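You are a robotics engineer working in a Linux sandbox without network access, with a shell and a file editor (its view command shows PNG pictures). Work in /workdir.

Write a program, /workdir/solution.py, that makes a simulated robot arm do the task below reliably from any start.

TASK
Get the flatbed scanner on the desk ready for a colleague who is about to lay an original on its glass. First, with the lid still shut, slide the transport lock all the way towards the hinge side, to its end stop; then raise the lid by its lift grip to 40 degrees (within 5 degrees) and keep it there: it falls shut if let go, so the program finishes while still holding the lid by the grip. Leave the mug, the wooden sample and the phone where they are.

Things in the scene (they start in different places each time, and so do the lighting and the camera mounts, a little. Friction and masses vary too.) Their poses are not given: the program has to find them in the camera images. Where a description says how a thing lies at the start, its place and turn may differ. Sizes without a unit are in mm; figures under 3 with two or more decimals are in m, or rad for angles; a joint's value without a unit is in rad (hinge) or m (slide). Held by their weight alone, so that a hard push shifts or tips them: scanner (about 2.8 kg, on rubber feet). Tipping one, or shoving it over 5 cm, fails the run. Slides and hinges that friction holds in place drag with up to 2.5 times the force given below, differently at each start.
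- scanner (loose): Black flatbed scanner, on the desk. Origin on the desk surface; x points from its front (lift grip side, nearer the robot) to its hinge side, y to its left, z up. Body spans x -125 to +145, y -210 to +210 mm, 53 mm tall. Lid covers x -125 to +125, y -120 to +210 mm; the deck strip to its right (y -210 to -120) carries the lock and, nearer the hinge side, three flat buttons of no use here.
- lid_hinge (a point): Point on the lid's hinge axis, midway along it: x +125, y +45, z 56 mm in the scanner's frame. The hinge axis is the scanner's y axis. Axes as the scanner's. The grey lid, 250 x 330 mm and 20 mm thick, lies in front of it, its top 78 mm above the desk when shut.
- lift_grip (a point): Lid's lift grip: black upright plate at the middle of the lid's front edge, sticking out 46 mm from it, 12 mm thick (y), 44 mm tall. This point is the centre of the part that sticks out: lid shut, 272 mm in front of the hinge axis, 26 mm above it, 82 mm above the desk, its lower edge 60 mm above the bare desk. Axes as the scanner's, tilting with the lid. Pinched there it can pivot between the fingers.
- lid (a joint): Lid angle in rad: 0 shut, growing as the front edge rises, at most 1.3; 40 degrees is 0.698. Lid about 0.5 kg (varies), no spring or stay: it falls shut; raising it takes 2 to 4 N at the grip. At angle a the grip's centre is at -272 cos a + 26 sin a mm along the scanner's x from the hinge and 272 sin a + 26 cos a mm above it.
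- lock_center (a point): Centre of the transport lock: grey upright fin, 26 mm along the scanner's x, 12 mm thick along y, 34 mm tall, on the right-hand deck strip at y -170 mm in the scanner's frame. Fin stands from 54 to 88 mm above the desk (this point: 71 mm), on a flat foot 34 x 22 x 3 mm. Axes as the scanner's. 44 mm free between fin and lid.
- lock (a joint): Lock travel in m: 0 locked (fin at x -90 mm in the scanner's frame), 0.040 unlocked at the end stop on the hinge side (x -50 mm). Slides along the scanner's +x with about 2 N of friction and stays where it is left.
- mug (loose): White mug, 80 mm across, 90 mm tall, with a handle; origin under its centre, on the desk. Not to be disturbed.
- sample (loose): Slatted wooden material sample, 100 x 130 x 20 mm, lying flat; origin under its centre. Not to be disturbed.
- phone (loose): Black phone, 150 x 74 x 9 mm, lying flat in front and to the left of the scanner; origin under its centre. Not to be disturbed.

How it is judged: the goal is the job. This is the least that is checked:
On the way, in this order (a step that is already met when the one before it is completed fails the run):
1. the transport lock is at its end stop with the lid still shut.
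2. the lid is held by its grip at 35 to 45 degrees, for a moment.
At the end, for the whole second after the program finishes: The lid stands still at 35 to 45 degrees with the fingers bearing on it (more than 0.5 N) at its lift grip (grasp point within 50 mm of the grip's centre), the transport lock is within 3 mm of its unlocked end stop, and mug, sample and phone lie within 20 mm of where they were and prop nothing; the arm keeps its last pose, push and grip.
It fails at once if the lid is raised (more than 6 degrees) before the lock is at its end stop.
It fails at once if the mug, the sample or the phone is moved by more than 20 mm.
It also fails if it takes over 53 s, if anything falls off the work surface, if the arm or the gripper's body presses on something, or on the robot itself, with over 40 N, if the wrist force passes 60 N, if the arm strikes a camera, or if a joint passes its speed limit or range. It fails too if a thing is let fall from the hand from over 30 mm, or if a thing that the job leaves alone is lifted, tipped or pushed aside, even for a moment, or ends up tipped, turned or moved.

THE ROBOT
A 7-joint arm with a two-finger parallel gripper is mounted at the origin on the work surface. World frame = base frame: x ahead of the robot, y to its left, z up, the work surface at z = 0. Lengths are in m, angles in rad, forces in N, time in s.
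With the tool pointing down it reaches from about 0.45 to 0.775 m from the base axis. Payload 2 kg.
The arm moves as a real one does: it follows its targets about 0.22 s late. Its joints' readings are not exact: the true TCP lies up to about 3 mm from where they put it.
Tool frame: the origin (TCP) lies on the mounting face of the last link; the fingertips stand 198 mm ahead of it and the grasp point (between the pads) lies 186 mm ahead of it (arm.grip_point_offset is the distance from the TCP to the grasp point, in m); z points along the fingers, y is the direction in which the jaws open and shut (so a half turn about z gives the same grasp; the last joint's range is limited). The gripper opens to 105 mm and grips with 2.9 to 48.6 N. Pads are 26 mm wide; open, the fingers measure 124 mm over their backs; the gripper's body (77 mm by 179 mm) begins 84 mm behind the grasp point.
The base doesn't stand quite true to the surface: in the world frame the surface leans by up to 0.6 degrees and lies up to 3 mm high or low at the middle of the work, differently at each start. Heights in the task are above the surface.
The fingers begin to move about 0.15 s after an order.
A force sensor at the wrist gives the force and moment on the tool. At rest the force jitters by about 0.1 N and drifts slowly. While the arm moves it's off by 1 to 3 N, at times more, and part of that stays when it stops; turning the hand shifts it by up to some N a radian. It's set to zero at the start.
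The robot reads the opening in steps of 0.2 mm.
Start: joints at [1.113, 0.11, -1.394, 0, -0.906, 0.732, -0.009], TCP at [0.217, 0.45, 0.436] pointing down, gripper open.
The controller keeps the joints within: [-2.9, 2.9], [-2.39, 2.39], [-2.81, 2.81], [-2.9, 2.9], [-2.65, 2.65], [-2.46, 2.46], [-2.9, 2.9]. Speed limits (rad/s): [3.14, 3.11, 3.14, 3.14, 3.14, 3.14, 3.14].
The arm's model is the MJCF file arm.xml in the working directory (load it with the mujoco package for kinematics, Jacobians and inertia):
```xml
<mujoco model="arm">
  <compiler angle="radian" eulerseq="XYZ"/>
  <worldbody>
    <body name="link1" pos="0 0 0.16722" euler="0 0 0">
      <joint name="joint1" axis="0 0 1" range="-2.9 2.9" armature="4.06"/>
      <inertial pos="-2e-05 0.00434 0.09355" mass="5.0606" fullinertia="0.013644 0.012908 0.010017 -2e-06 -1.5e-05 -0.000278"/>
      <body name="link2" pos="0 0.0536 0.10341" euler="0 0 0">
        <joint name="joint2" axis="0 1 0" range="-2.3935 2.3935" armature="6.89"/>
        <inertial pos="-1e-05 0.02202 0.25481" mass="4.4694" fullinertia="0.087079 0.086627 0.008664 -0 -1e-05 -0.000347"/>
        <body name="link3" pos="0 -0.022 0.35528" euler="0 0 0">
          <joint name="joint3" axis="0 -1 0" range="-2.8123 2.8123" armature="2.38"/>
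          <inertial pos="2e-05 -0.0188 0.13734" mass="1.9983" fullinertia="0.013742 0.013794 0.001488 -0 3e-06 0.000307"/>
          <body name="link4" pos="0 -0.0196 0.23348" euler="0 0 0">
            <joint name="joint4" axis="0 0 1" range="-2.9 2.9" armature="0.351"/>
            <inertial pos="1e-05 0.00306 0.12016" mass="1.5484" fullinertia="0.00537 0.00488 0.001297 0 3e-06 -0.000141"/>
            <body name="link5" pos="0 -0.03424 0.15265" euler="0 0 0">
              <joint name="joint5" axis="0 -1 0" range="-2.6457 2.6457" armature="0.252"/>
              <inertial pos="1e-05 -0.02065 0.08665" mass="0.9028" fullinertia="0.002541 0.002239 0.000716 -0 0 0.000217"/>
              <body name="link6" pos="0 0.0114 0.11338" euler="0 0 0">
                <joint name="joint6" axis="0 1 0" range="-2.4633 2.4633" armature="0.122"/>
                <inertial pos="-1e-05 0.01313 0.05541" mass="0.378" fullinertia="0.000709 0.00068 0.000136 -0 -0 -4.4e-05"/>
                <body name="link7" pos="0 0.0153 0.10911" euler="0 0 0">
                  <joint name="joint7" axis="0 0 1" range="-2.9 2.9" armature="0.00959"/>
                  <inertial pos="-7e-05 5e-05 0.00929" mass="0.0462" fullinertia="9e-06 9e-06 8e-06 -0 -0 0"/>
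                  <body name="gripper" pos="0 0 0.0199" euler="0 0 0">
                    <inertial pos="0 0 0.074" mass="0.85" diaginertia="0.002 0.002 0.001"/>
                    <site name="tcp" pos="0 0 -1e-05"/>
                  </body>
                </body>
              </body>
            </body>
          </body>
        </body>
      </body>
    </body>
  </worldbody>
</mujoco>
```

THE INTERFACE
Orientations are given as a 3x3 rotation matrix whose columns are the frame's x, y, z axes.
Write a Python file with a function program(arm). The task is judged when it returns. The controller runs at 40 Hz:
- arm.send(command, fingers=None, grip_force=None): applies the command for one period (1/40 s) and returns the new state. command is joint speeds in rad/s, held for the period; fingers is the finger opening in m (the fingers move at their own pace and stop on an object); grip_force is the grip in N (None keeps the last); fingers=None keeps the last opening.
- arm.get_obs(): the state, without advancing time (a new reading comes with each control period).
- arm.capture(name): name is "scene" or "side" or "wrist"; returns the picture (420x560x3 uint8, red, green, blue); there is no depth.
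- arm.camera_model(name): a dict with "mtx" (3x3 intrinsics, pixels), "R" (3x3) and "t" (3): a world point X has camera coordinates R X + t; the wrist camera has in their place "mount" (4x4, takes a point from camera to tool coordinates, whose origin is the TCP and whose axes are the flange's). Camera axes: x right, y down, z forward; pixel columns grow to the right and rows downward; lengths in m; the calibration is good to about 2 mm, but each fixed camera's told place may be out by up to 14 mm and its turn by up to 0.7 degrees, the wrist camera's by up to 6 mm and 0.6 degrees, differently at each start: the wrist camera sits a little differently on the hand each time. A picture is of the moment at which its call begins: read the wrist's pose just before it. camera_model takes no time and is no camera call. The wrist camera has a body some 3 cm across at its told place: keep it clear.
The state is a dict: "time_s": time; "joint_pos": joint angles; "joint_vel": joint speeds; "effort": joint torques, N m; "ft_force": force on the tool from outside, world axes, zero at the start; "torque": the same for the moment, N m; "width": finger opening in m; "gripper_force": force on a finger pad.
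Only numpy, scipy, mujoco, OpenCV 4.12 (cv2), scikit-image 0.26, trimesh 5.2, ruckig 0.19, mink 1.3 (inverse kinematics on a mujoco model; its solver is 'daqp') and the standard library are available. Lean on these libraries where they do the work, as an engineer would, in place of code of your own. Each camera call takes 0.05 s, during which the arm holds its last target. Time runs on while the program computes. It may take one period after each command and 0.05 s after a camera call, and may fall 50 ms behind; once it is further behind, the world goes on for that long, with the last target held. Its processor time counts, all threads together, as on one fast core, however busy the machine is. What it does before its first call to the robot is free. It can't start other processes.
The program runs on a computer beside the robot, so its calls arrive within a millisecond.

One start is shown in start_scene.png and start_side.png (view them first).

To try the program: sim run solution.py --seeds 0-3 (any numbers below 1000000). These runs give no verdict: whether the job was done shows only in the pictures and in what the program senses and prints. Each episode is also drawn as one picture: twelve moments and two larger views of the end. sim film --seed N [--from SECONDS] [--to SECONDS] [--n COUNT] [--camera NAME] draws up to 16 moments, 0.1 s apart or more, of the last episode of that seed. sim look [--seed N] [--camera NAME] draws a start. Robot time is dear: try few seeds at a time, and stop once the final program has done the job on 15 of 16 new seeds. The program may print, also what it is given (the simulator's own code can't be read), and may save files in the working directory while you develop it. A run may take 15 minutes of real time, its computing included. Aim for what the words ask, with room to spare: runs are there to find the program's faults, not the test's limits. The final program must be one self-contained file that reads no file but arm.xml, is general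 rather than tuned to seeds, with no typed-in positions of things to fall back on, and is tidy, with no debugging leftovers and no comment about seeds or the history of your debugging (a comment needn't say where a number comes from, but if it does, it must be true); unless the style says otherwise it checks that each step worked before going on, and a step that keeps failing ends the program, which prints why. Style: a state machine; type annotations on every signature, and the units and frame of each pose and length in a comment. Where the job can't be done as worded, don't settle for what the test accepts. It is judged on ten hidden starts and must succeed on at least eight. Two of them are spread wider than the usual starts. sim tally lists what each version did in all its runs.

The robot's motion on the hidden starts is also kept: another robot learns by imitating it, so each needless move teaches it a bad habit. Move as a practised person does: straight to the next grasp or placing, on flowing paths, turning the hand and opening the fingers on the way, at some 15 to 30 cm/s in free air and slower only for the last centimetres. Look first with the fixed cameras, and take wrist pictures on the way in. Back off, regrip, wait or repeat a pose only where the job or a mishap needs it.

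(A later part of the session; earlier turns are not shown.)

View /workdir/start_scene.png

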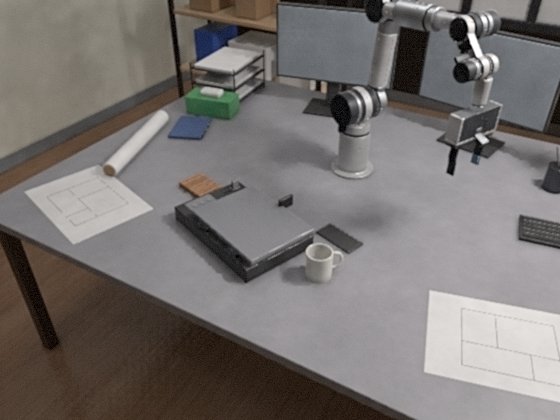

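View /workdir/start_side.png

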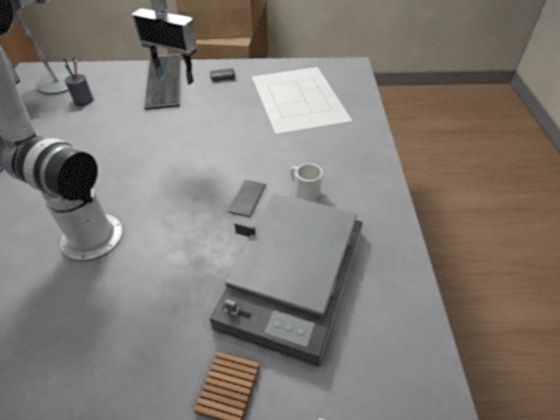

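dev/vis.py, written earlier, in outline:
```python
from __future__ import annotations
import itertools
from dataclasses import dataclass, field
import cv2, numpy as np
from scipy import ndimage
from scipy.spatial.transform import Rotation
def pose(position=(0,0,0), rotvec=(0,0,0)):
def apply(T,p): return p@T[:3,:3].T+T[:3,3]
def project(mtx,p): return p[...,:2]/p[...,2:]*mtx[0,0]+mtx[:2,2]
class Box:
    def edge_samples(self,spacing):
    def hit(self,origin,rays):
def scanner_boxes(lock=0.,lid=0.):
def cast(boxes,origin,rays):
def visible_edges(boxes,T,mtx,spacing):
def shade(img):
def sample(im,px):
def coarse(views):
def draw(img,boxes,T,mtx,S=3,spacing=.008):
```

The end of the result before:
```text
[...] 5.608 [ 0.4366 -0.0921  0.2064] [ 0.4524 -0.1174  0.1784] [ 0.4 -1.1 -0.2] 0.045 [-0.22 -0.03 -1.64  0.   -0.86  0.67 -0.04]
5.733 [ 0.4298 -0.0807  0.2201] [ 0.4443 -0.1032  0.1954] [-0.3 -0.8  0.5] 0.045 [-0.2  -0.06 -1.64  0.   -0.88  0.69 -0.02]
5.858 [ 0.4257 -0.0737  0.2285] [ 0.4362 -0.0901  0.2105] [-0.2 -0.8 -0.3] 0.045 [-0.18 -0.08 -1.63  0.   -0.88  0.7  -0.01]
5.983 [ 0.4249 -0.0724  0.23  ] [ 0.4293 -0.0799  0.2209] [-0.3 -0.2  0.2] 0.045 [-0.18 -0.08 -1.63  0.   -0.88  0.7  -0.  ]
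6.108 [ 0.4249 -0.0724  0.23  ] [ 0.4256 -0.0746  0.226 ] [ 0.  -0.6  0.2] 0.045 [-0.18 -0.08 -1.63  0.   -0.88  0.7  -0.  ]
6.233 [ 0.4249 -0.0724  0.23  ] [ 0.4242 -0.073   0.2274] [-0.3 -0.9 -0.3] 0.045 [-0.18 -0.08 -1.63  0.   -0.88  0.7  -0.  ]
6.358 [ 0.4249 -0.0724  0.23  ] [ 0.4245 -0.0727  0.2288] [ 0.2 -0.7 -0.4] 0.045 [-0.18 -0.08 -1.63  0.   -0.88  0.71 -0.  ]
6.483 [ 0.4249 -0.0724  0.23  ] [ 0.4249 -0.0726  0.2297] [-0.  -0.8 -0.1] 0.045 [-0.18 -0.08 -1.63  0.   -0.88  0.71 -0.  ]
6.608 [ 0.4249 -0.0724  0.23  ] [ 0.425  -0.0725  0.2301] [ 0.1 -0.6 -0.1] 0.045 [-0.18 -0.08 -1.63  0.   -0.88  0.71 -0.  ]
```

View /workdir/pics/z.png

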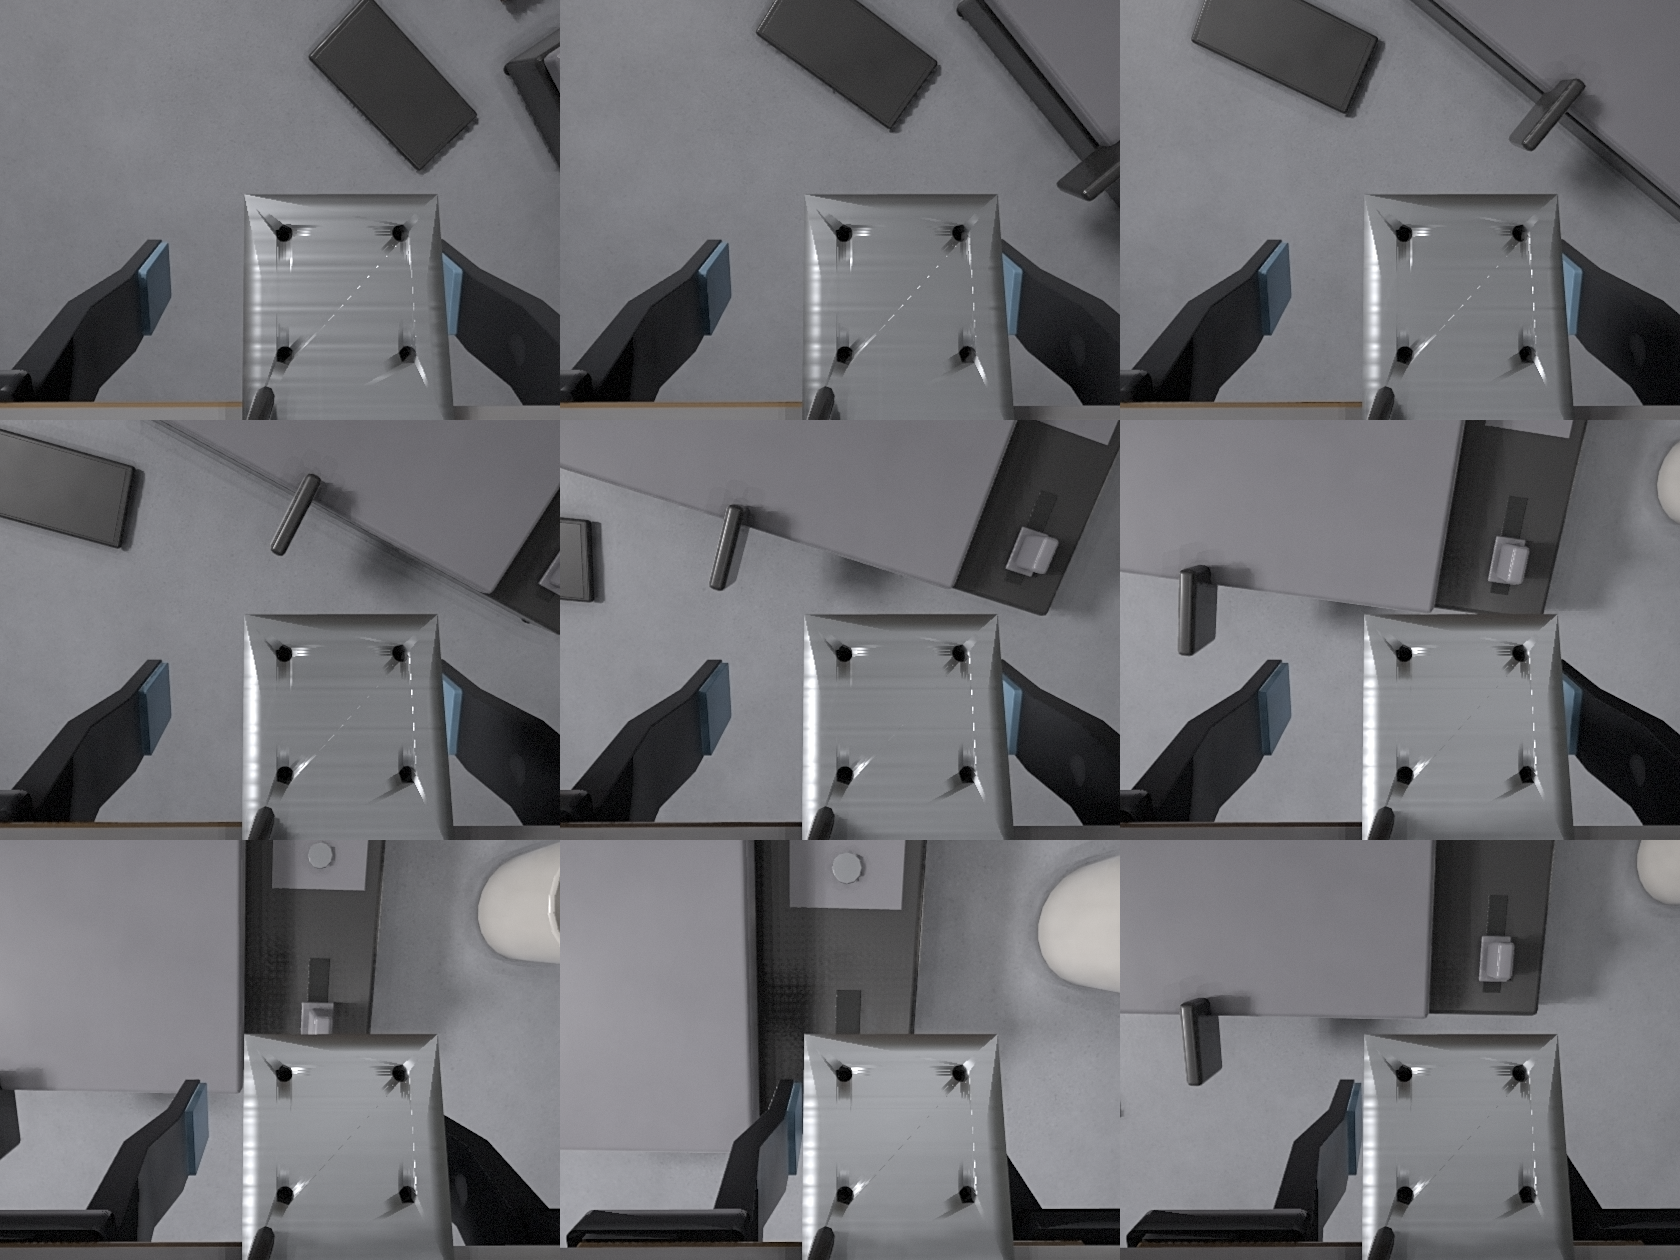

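```bash
cd /workdir; cat > dev/fit.py <<'E'
import sys; sys.path.insert(0,'dev')
from vis import *
import pickle,glob,time
np.set_printoptions(precision=2,suppress=True,linewidth=170)
def adjoint(T):
    R=T[:3,:3]; A=np.zeros((6,6)); A[:3,:3]=A[3:,3:]=R; A[:3,3:]=np.cross(T[:3,3],R.T).T
    return A
def twist(v): return pose(v[:3],v[3:])
def match(grad,px,normal,reach):
    k=np.arange(-reach-1,reach+2)
    g=(sample(grad,px[:,None]+k[:,None]*normal[:,None])*normal[:,None]).sum(2)
    best=(g*np.exp(-.5*(k/reach)**2))[:,1:-1].argmax(1)+1; i=np.arange(len(px))
    a,b,c=g[i,best-1],g[i,best],g[i,best+1]
    found=(b>.015)&(b>=a)&(b>=c)
    return k[best]+.5*(a-c)/np.minimum(a-2*b+c,-1e-6),found*np.minimum(b/.06,1)
def best_shift(grad,px,normal,reach):
    k=np.arange(-reach,reach+1,2.); shifts=np.stack(np.meshgrid(k,k),-1).reshape(-1,2)
    g=(sample(grad,px[:,None]+shifts)*normal[:,None]).sum(2)
    return shifts[np.clip(g,-.06,.06).mean(0).__sub__(.004*(shifts**2).sum(1)/reach**2).argmax()]
def gradient(im,s=1.):
    b=cv2.GaussianBlur(im,(0,0),s)
    return cv2.merge([cv2.Sobel(b,-1,1,0,scale=1/8),cv2.Sobel(b,-1,0,1,scale=1/8)])
def align(grad,mtx,T,cov,boxes,reach,spacing,free=None):
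    """returns correction twist (camera frame), information, support"""
    pts,normal,c=visible_edges(boxes,T,mtx,spacing)
    cam0=apply(T,pts); px=project(mtx,cam0)
    keep=(px>3).all(1)&(px<(556,416)).all(1)
    if free: keep&=free(px)
    cam0,normal,c,px=cam0[keep],normal[keep],c[keep],px[keep]
    if len(px)<10: return np.zeros(6),np.zeros((6,6)),0,0,0
    px=px+best_shift(grad,px,normal,reach); x=np.zeros(6); P=np.linalg.inv(cov)
    for r,scale in((6,3.),(4,1.5),(3,1.),(3,1.)):
        off,q=match(grad,px,normal,r); goal=(px*normal).sum(1)+off
        w=q*c/2; res=off
        for _ in range(3):
            cam=apply(twist(x),cam0)
            g=np.column_stack([normal,-(normal*cam[:,:2]).sum(1)/cam[:,2]])*mtx[0,0]/cam[:,2:]
            J=np.hstack([g,np.cross(cam,g)]); e=goal-(project(mtx,cam)*normal).sum(1)
            W=w/(1+(res/scale)**2)/2.**2
            info=J.T@(J*W[:,None]); dx=np.linalg.solve(info+P,J.T@(W*e)-P@x); x=x+dx; res=e-J@dx
        px=project(mtx,apply(twist(x),cam0))
    good=(q>0)&(abs(res)<1.5)
    return x,info,good.mean(),len(px),np.sqrt(np.mean(res[good]**2))
def redness(img):
    f=np.log(img.astype(np.float32)+20); return f[...,0]-f[...,2]
def pads(w,hx=.013,z0=.174,z1=.198,th=.003):
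    return [Box((-hx,w/2,z0),(hx,w/2+th,z1),DARK),Box((-hx,-w/2-th,z0),(hx,-w/2,z1),DARK)]
if __name__=='__main__':
    D=[pickle.load(open(f,'rb')) for f in sorted(glob.glob('data/g*.pkl'))]
    cov=np.diag([.0035]*3+[.006]*3)**2
    G=[gradient(redness(d['wrist'])) for d in D]
    def run(show=False,**k):
        X=[];out=[]
        for d,g in zip(D,G):
            T=np.linalg.inv(d['wrist_m']['mount']);B=pads(d['obs']['width'],**k)
            x,info,s,n,rms=align(g,d['wrist_m']['mtx'],T,cov,B,26,.001)
            X.append(np.r_[x*1000,s,rms])
            if show: o=draw(d['wrist'],B,twist(x)@T,d['wrist_m']['mtx'],3,.002); out.append(np.hstack([o[650:1080,370:570],o[650:1080,1200:1400]]))
        if show: print(np.array(X)); cv2.imwrite('pics/z.png',np.vstack([np.hstack(out[i:i+4]) for i in range(0,12,4)]))
        return np.mean(X,0)
    print(run(True))
    for hx in(.012,.0125,.013):
      for z0 in(.173,.174,.175,.176):
        for th in(.002,.003): print(hx,z0,th,run(hx=hx,z0=z0,th=th))
E
OMP_NUM_THREADS=1 python dev/fit.py
```

View /workdir/pics/z.png

```text
[[-3.66  2.79 -1.34 -1.57 -3.42 -2.8   0.69  0.28]
 [ 0.82  4.32 -0.84 -1.74 -0.79 -1.25  0.38  0.29]
 [ 0.81  3.95  1.59 -1.72 -1.96  0.12  0.55  0.46]
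 [-0.26  0.86 -3.83 -0.84 -1.33 -1.9   0.39  0.28]
 [ 1.11 -3.64 -0.97  2.14  1.42  4.28  0.45  0.3 ]
 [ 0.3  -0.86 -2.1   0.2   1.32  6.83  0.62  0.56]
 [ 0.32  2.45 -1.52 -1.34 -0.4  -1.18  0.37  0.21]
 [-2.17  2.05 -2.05 -1.15 -0.34  3.75  0.61  0.35]
 [-1.41  1.16 -3.36 -0.77 -2.1  -0.66  0.56  0.45]
 [ 1.35  1.07 -0.2  -0.47  0.56 -0.65  0.37  0.19]
 [ 1.6   4.34  0.39 -2.18  1.87  4.4   0.61  0.3 ]
 [-3.56  2.69  2.19 -0.98 -3.84 -1.54  0.79  0.35]
 [-0.82 -0.34 -4.83 -0.3  -1.56 -1.87  0.38  0.24]
 [ 1.79  1.42  0.16 -0.63  0.73 -0.48  0.37  0.19]
 [ 0.83  3.12 -1.49 -1.43 -0.46 -1.15  0.39  0.21]
 [-5.12  0.97 -5.45 -0.89 -3.74 -1.5   0.61  0.3 ]
 [-1.18  3.94 -2.7  -2.23 -1.36 -1.23  0.48  0.26]
 [-1.41 -1.95 -4.5   0.45 -1.33 -0.63  0.43  0.34]
 [ 0.39  4.29 -2.79 -2.37 -0.93 -1.43  0.36  0.21]
 [-3.13  1.81 -2.09 -0.8  -0.87  4.48  0.64  0.44]]
[-0.67  1.72 -1.79 -0.93 -0.93  0.28  0.5   0.31]
0.012 0.173 0.002 [-0.52  1.18 -2.46 -0.77 -0.23 -0.57  0.37  0.38]
0.012 0.173 0.003 [-0.6   1.28 -3.32 -0.92 -0.75 -1.67  0.43  0.57]
0.012 0.174 0.002 [-0.61  1.31 -2.06 -0.84 -0.16 -0.63  0.34  0.36]
0.012 0.174 0.003 [-0.48  1.46 -2.54 -0.91 -0.52 -1.06  0.43  0.57]
0.012 0.175 0.002 [-0.15  1.21 -2.47 -0.84  0.01 -1.09  0.34  0.37]
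0.012 0.175 0.003 [-0.4   1.53 -2.73 -0.97 -0.26 -0.72  0.44  0.57]
0.012 0.176 0.002 [ 0.19  1.33 -2.29 -0.89  0.42 -0.28  0.33  0.33]
0.012 0.176 0.003 [-0.25  1.35 -2.78 -0.89 -0.07 -0.93  0.42  0.53]
0.0125 0.173 0.002 [-0.32  0.94 -2.73 -0.69  0.05 -0.99  0.38  0.48]
0.0125 0.173 0.003 [-0.77  1.62 -2.36 -0.84 -0.8  -0.76  0.48  0.4 ]
0.0125 0.174 0.002 [-0.26  1.36 -2.65 -0.89  0.3  -0.66  0.37  0.46]
0.0125 0.174 0.003 [-0.57  1.4  -2.58 -0.77 -0.61 -0.58  0.49  0.36]
0.0125 0.175 0.002 [-0.13  1.41 -3.12 -1.01  0.25 -0.78  0.38  0.51]
0.0125 0.175 0.003 [-0.78  1.61 -2.52 -0.88 -0.53 -0.44  0.47  0.39]
0.0125 0.176 0.002 [-0.21  1.45 -2.75 -1.01  0.27 -0.54  0.36  0.48]
0.0125 0.176 0.003 [-0.29  1.71 -2.61 -0.93 -0.01 -0.24  0.47  0.39]
0.013 0.173 0.002 [-0.4   1.18 -2.47 -0.75  0.19 -0.56  0.44  0.44]
0.013 0.173 0.003 [-0.7   1.72 -1.58 -0.89 -1.02  0.14  0.49  0.29]
0.013 0.174 0.002 [-0.5   1.35 -2.96 -0.89  0.27 -0.62  0.43  0.47]
0.013 0.174 0.003 [-0.67  1.72 -1.79 -0.93 -0.93  0.28  0.5   0.31]
0.013 0.175 0.002 [-0.21  1.63 -2.94 -1.06  0.43 -0.52  0.41  0.44]
0.013 0.175 0.003 [-0.77  1.77 -1.63 -0.92 -0.68  0.4   0.5   0.3 ]
0.013 0.176 0.002 [-0.13  1.49 -2.13 -0.96  0.44 -0.08  0.4   0.44]
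0.013 0.176 0.003 [-0.48  2.05 -1.54 -1.06 -0.26  0.35  0.47  0.29]
```

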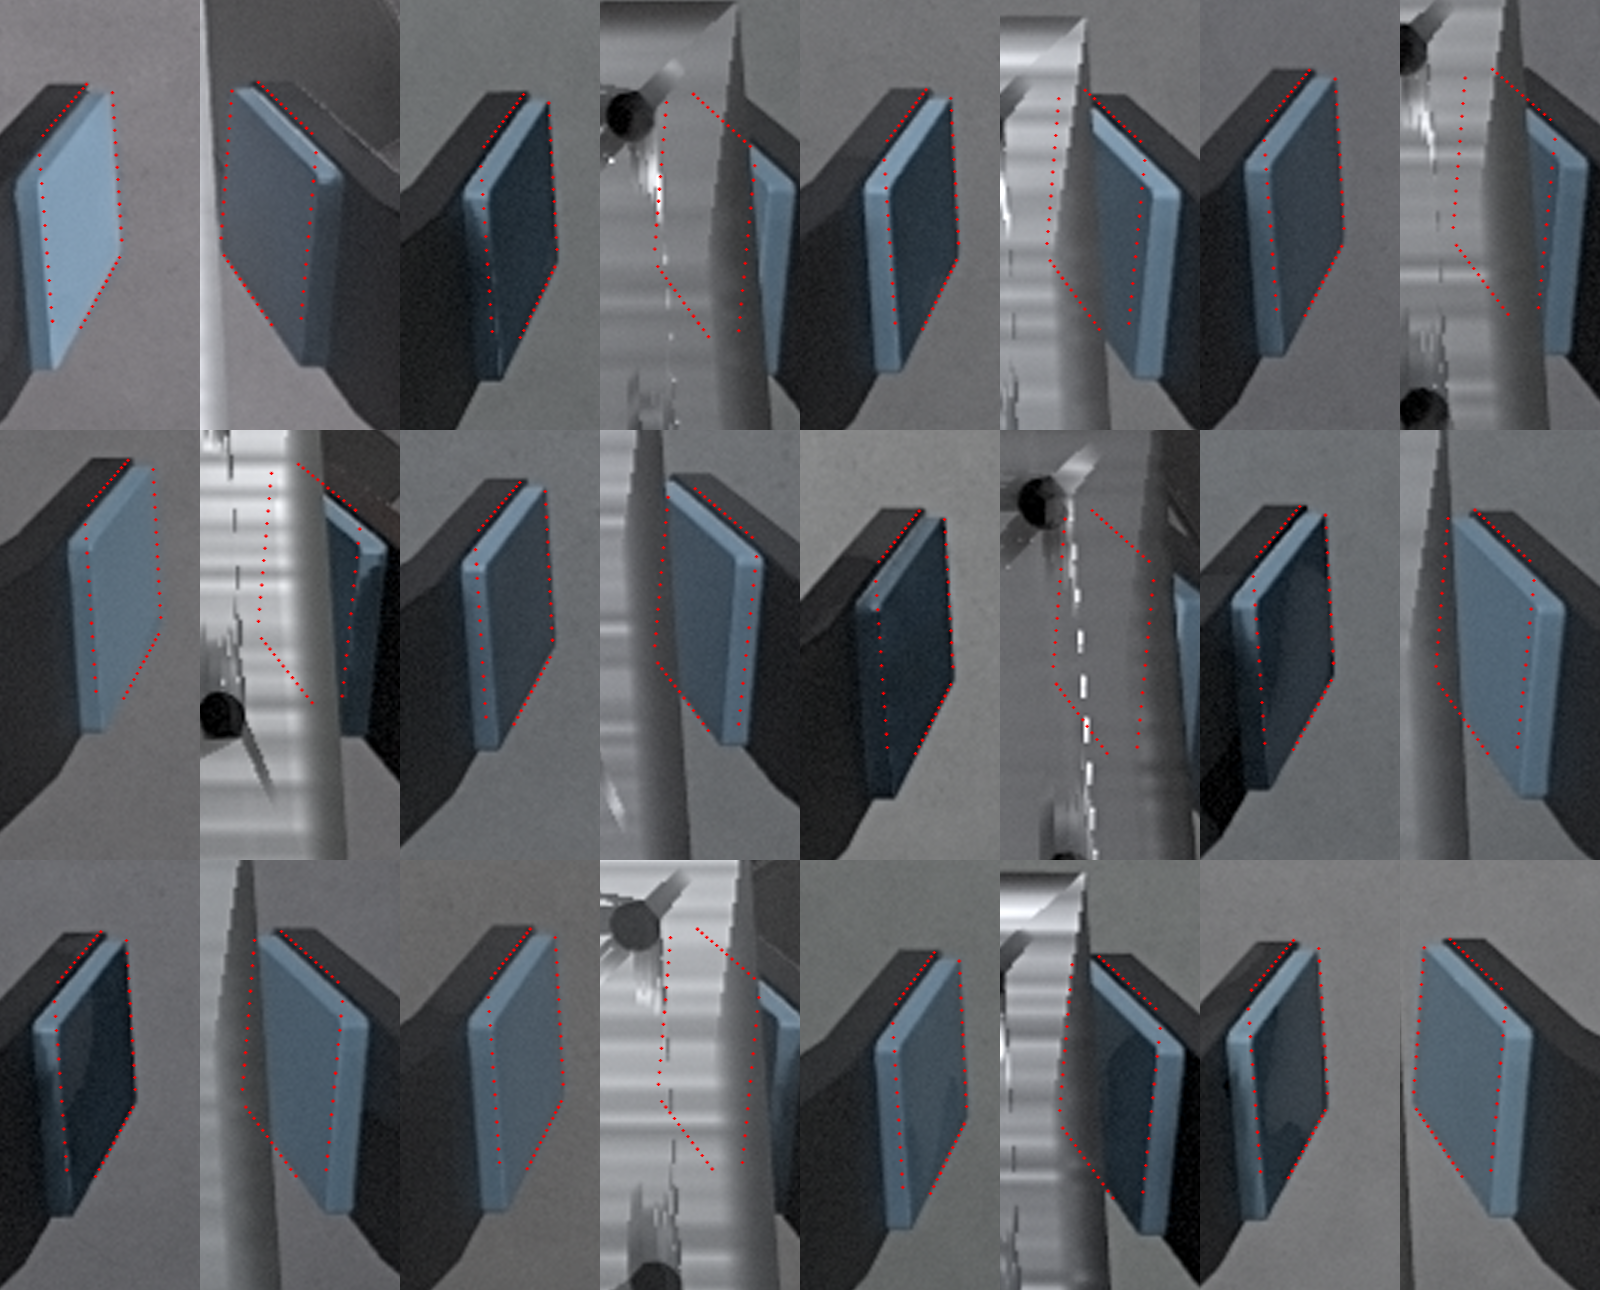

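```bash
cd /workdir; cat > dev/padfit.py <<'E'
import sys; sys.path.insert(0,'dev')
from fit import *
D=[pickle.load(open(f,'rb')) for f in sorted(glob.glob('data/g*.pkl'))]
cov=np.diag([.0035]*3+[.006]*3)**2
G=[gradient(redness(d['wrist'])) for d in D]
def run(show=False,**k):
    X=[];out=[]
    for d,g in zip(D,G):
        T=np.linalg.inv(d['wrist_m']['mount']);B=pads(d['obs']['width'],**k)
        x,info,s,n,rms=align(g,d['wrist_m']['mtx'],T,cov,B,26,.001)
        X.append(np.r_[x*1000,s,rms])
        if show: o=draw(d['wrist'],B,twist(x)@T,d['wrist_m']['mtx'],3,.002); out.append(np.hstack([o[650:1080,370:570],o[650:1080,1200:1400]]))
    if show: print(np.array(X)); cv2.imwrite('pics/z.png',np.vstack([np.hstack(out[i:i+4]) for i in range(0,12,4)]))
    return np.mean(X,0)
R=[]
for hx in(.0125,.013,.0135):
  for z0 in(.161,.162,.163,.164,.165,.166,.167):
    for th in(.002,.0025,.003): R.append((run(hx=hx,z0=z0,th=th),hx,z0,th))
R.sort(key=lambda r:r[0][-1]-r[0][-2])
for r in R[:8]: print(r)
run(True,hx=R[0][1],z0=R[0][2],th=R[0][3])
E
OMP_NUM_THREADS=1 python dev/padfit.py
```

View /workdir/pics/z.png

```text
(array([-0.82,  1.37, -2.47, -0.41,  0.13, -1.3 ,  0.7 ,  0.26]), 0.013, 0.162, 0.0025)
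(array([-0.61,  1.2 , -1.68, -0.38, -1.37, -2.  ,  0.68,  0.28]), 0.013, 0.161, 0.0025)
(array([-0.95,  1.54, -3.27, -0.43,  1.15, -0.61,  0.68,  0.32]), 0.013, 0.163, 0.0025)
(array([-0.52,  1.69, -2.17, -0.5 , -1.3 , -0.5 ,  0.68,  0.33]), 0.013, 0.163, 0.003)
(array([-0.74,  1.84, -2.95, -0.59,  0.3 ,  0.25,  0.68,  0.35]), 0.013, 0.164, 0.003)
(array([-0.85,  1.56, -3.06, -0.38,  0.84, -1.16,  0.68,  0.37]), 0.0125, 0.164, 0.003)
(array([-0.94,  1.37, -2.67, -0.15,  0.68, -0.25,  0.65,  0.33]), 0.0135, 0.161, 0.002)
(array([-0.64,  1.4 , -2.28, -0.32, -0.7 , -1.88,  0.67,  0.36]), 0.0125, 0.163, 0.003)
[[-4.02  2.57 -1.52 -1.37 -2.03 -4.1   0.79  0.32]
 [ 1.55  3.56 -2.53 -1.18 -2.67 -4.43  0.59  0.28]
 [ 0.01  4.11 -0.43 -0.93  3.55  2.97  0.73  0.21]
 [-0.39  0.68 -4.53 -0.14 -0.41 -2.81  0.65  0.15]
 [ 0.66 -4.04 -0.32  2.36  2.36  0.93  0.65  0.24]
 [-0.69 -1.82  2.08  1.22  0.78 -5.66  0.77  0.22]
 [ 1.21  1.43 -5.57 -1.54 -0.44 -3.2   0.56  0.2 ]
 [-2.28  1.91 -2.7  -0.42  1.    5.93  0.79  0.32]
 [-1.96  0.74 -3.2  -0.82 -0.38 -3.93  0.81  0.24]
 [ 1.52  0.53 -2.97 -0.08  2.12 -2.6   0.59  0.29]
 [ 0.6   4.05  1.34 -1.    4.65 -1.51  0.73  0.3 ]
 [-3.55  2.71  1.48 -0.24 -4.53 -3.15  0.94  0.24]
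 [-0.67 -0.55 -5.66  0.21 -1.38 -1.45  0.6   0.26]
 [ 2.05  0.94 -3.91 -0.28  3.32 -0.74  0.58  0.28]
 [ 0.83  2.84 -1.8  -0.81 -0.37 -2.57  0.55  0.2 ]
 [-5.28  0.42 -5.3  -1.24 -3.04 -1.06  0.89  0.31]
 [-1.46  3.74 -3.42 -1.95  0.53 -1.08  0.69  0.22]
 [-1.71 -2.46 -3.86  0.61 -1.01 -4.01  0.57  0.38]
 [ 0.34  4.33 -4.7  -1.35  1.35  1.83  0.6   0.31]
 [-3.23  1.65 -1.83  0.72 -0.74  4.64  0.85  0.24]]
```

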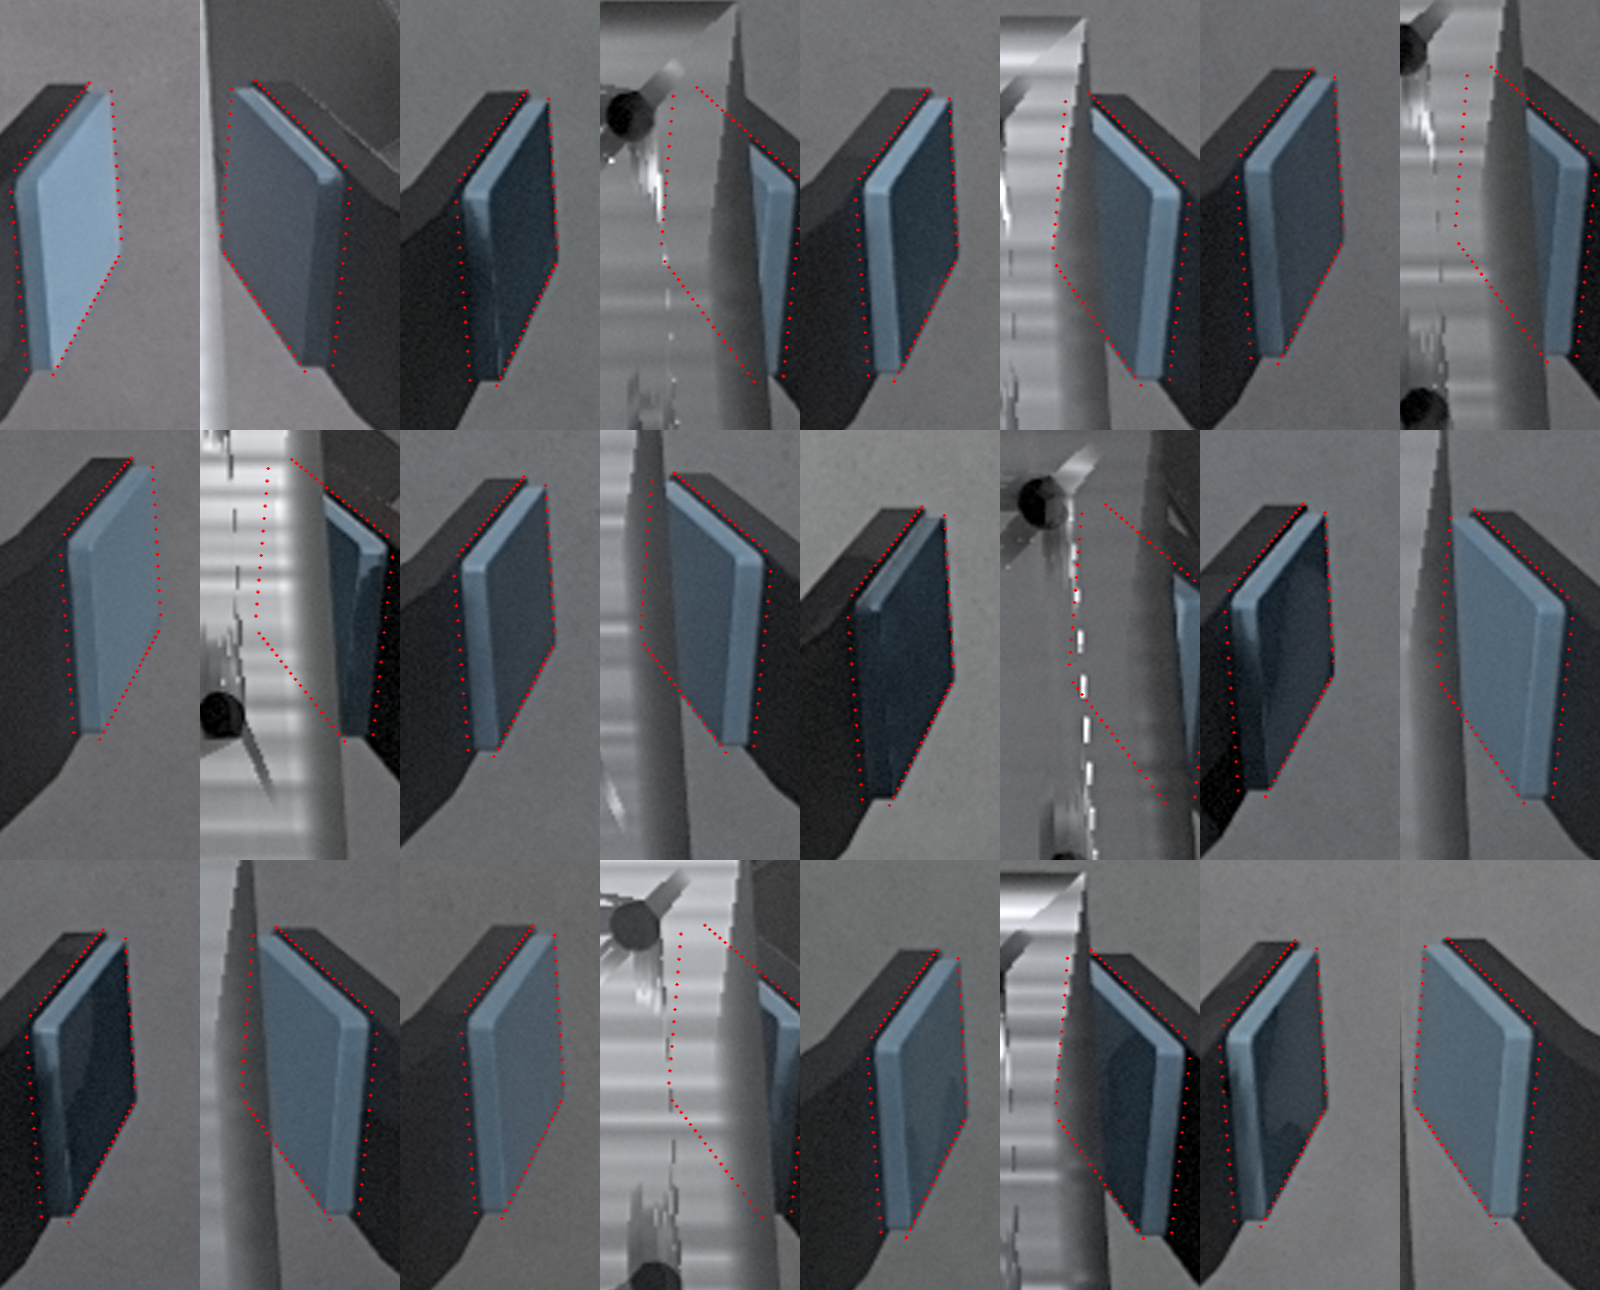

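```bash
cd /workdir; sed -i 's|f=np.log(img.astype(np.float32)+20); return f\[...,0\]-f\[...,2\]|f=img.astype(np.float32)/60; return f[...,0]-f[...,2]|' dev/fit.py; sed -i 's/for hx in(.0125,.013,.0135)/for hx in(.012,.0125,.013)/; s/for th in(.002,.0025,.003)/for th in(.0015,.002,.0025,.003)/' dev/padfit.py; OMP_NUM_THREADS=1 python dev/padfit.py
```

View /workdir/pics/z.png

```text
(array([-0.53,  1.9 , -2.28, -1.15, -0.83, -0.32,  0.72,  0.29]), 0.0125, 0.164, 0.0025)
(array([-0.58,  2.14, -3.01, -0.95,  0.08, -0.71,  0.71,  0.31]), 0.012, 0.166, 0.003)
(array([-0.34,  1.94, -2.17, -0.97, -1.57, -1.5 ,  0.71,  0.32]), 0.012, 0.165, 0.003)
(array([-0.8 ,  2.06, -3.04, -1.15,  0.78, -0.06,  0.7 ,  0.31]), 0.0125, 0.165, 0.0025)
(array([-0.78,  1.32, -2.1 , -1.05, -0.18, -1.34,  0.67,  0.31]), 0.013, 0.161, 0.0015)
(array([-0.99,  1.49, -2.85, -1.06,  1.22, -0.86,  0.67,  0.32]), 0.013, 0.162, 0.0015)
(array([-0.34,  1.71, -1.4 , -1.14, -2.12, -0.84,  0.68,  0.34]), 0.0125, 0.163, 0.0025)
(array([-0.85,  1.5 , -2.68, -1.12,  0.67, -1.54,  0.67,  0.35]), 0.0125, 0.163, 0.002)
[[-3.87  3.11 -1.62 -2.07 -3.14 -4.46  0.96  0.27]
 [ 1.55  4.   -2.37 -2.39 -1.58 -3.69  0.57  0.36]
 [ 0.48  4.61  0.19 -1.54  1.37  2.92  0.73  0.26]
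 [ 0.07  1.11 -4.17 -0.71 -2.   -1.97  0.64  0.32]
 [ 1.24 -3.64 -0.33  1.76  0.14  1.5   0.69  0.29]
 [-0.32 -1.42  2.48  0.31 -0.32 -4.55  0.78  0.32]
 [ 0.59  2.67 -3.33 -1.36  0.61 -1.3   0.44  0.24]
 [-2.14  2.36 -2.4  -1.76  0.27  4.88  0.81  0.26]
 [-1.55  1.15 -2.81 -2.06 -2.17 -3.75  0.76  0.28]
 [ 1.91  1.04 -3.05 -0.29  1.11 -1.26  0.62  0.24]
 [ 1.19  4.57  1.37 -1.72  2.77  0.7   0.77  0.3 ]
 [-3.28  3.02  2.21 -1.63 -5.39 -2.24  0.94  0.22]
 [-0.33 -0.04 -5.61 -0.56 -2.86 -0.64  0.66  0.33]
 [ 2.36  1.42 -3.85 -0.77  2.51  0.21  0.6   0.36]
 [ 1.13  3.31 -1.62 -1.3  -1.63 -3.04  0.65  0.3 ]
 [-5.02  0.89 -5.29 -2.21 -4.15 -0.73  0.92  0.3 ]
 [-1.26  4.42 -3.62 -1.99  0.33  0.08  0.71  0.27]
 [-1.09 -1.44 -6.11  0.24 -0.16  3.8   0.62  0.33]
 [ 0.59  4.72 -4.33 -2.48  0.02  1.39  0.64  0.29]
 [-2.82  2.05 -1.39 -0.38 -2.28  5.82  0.84  0.32]]
```

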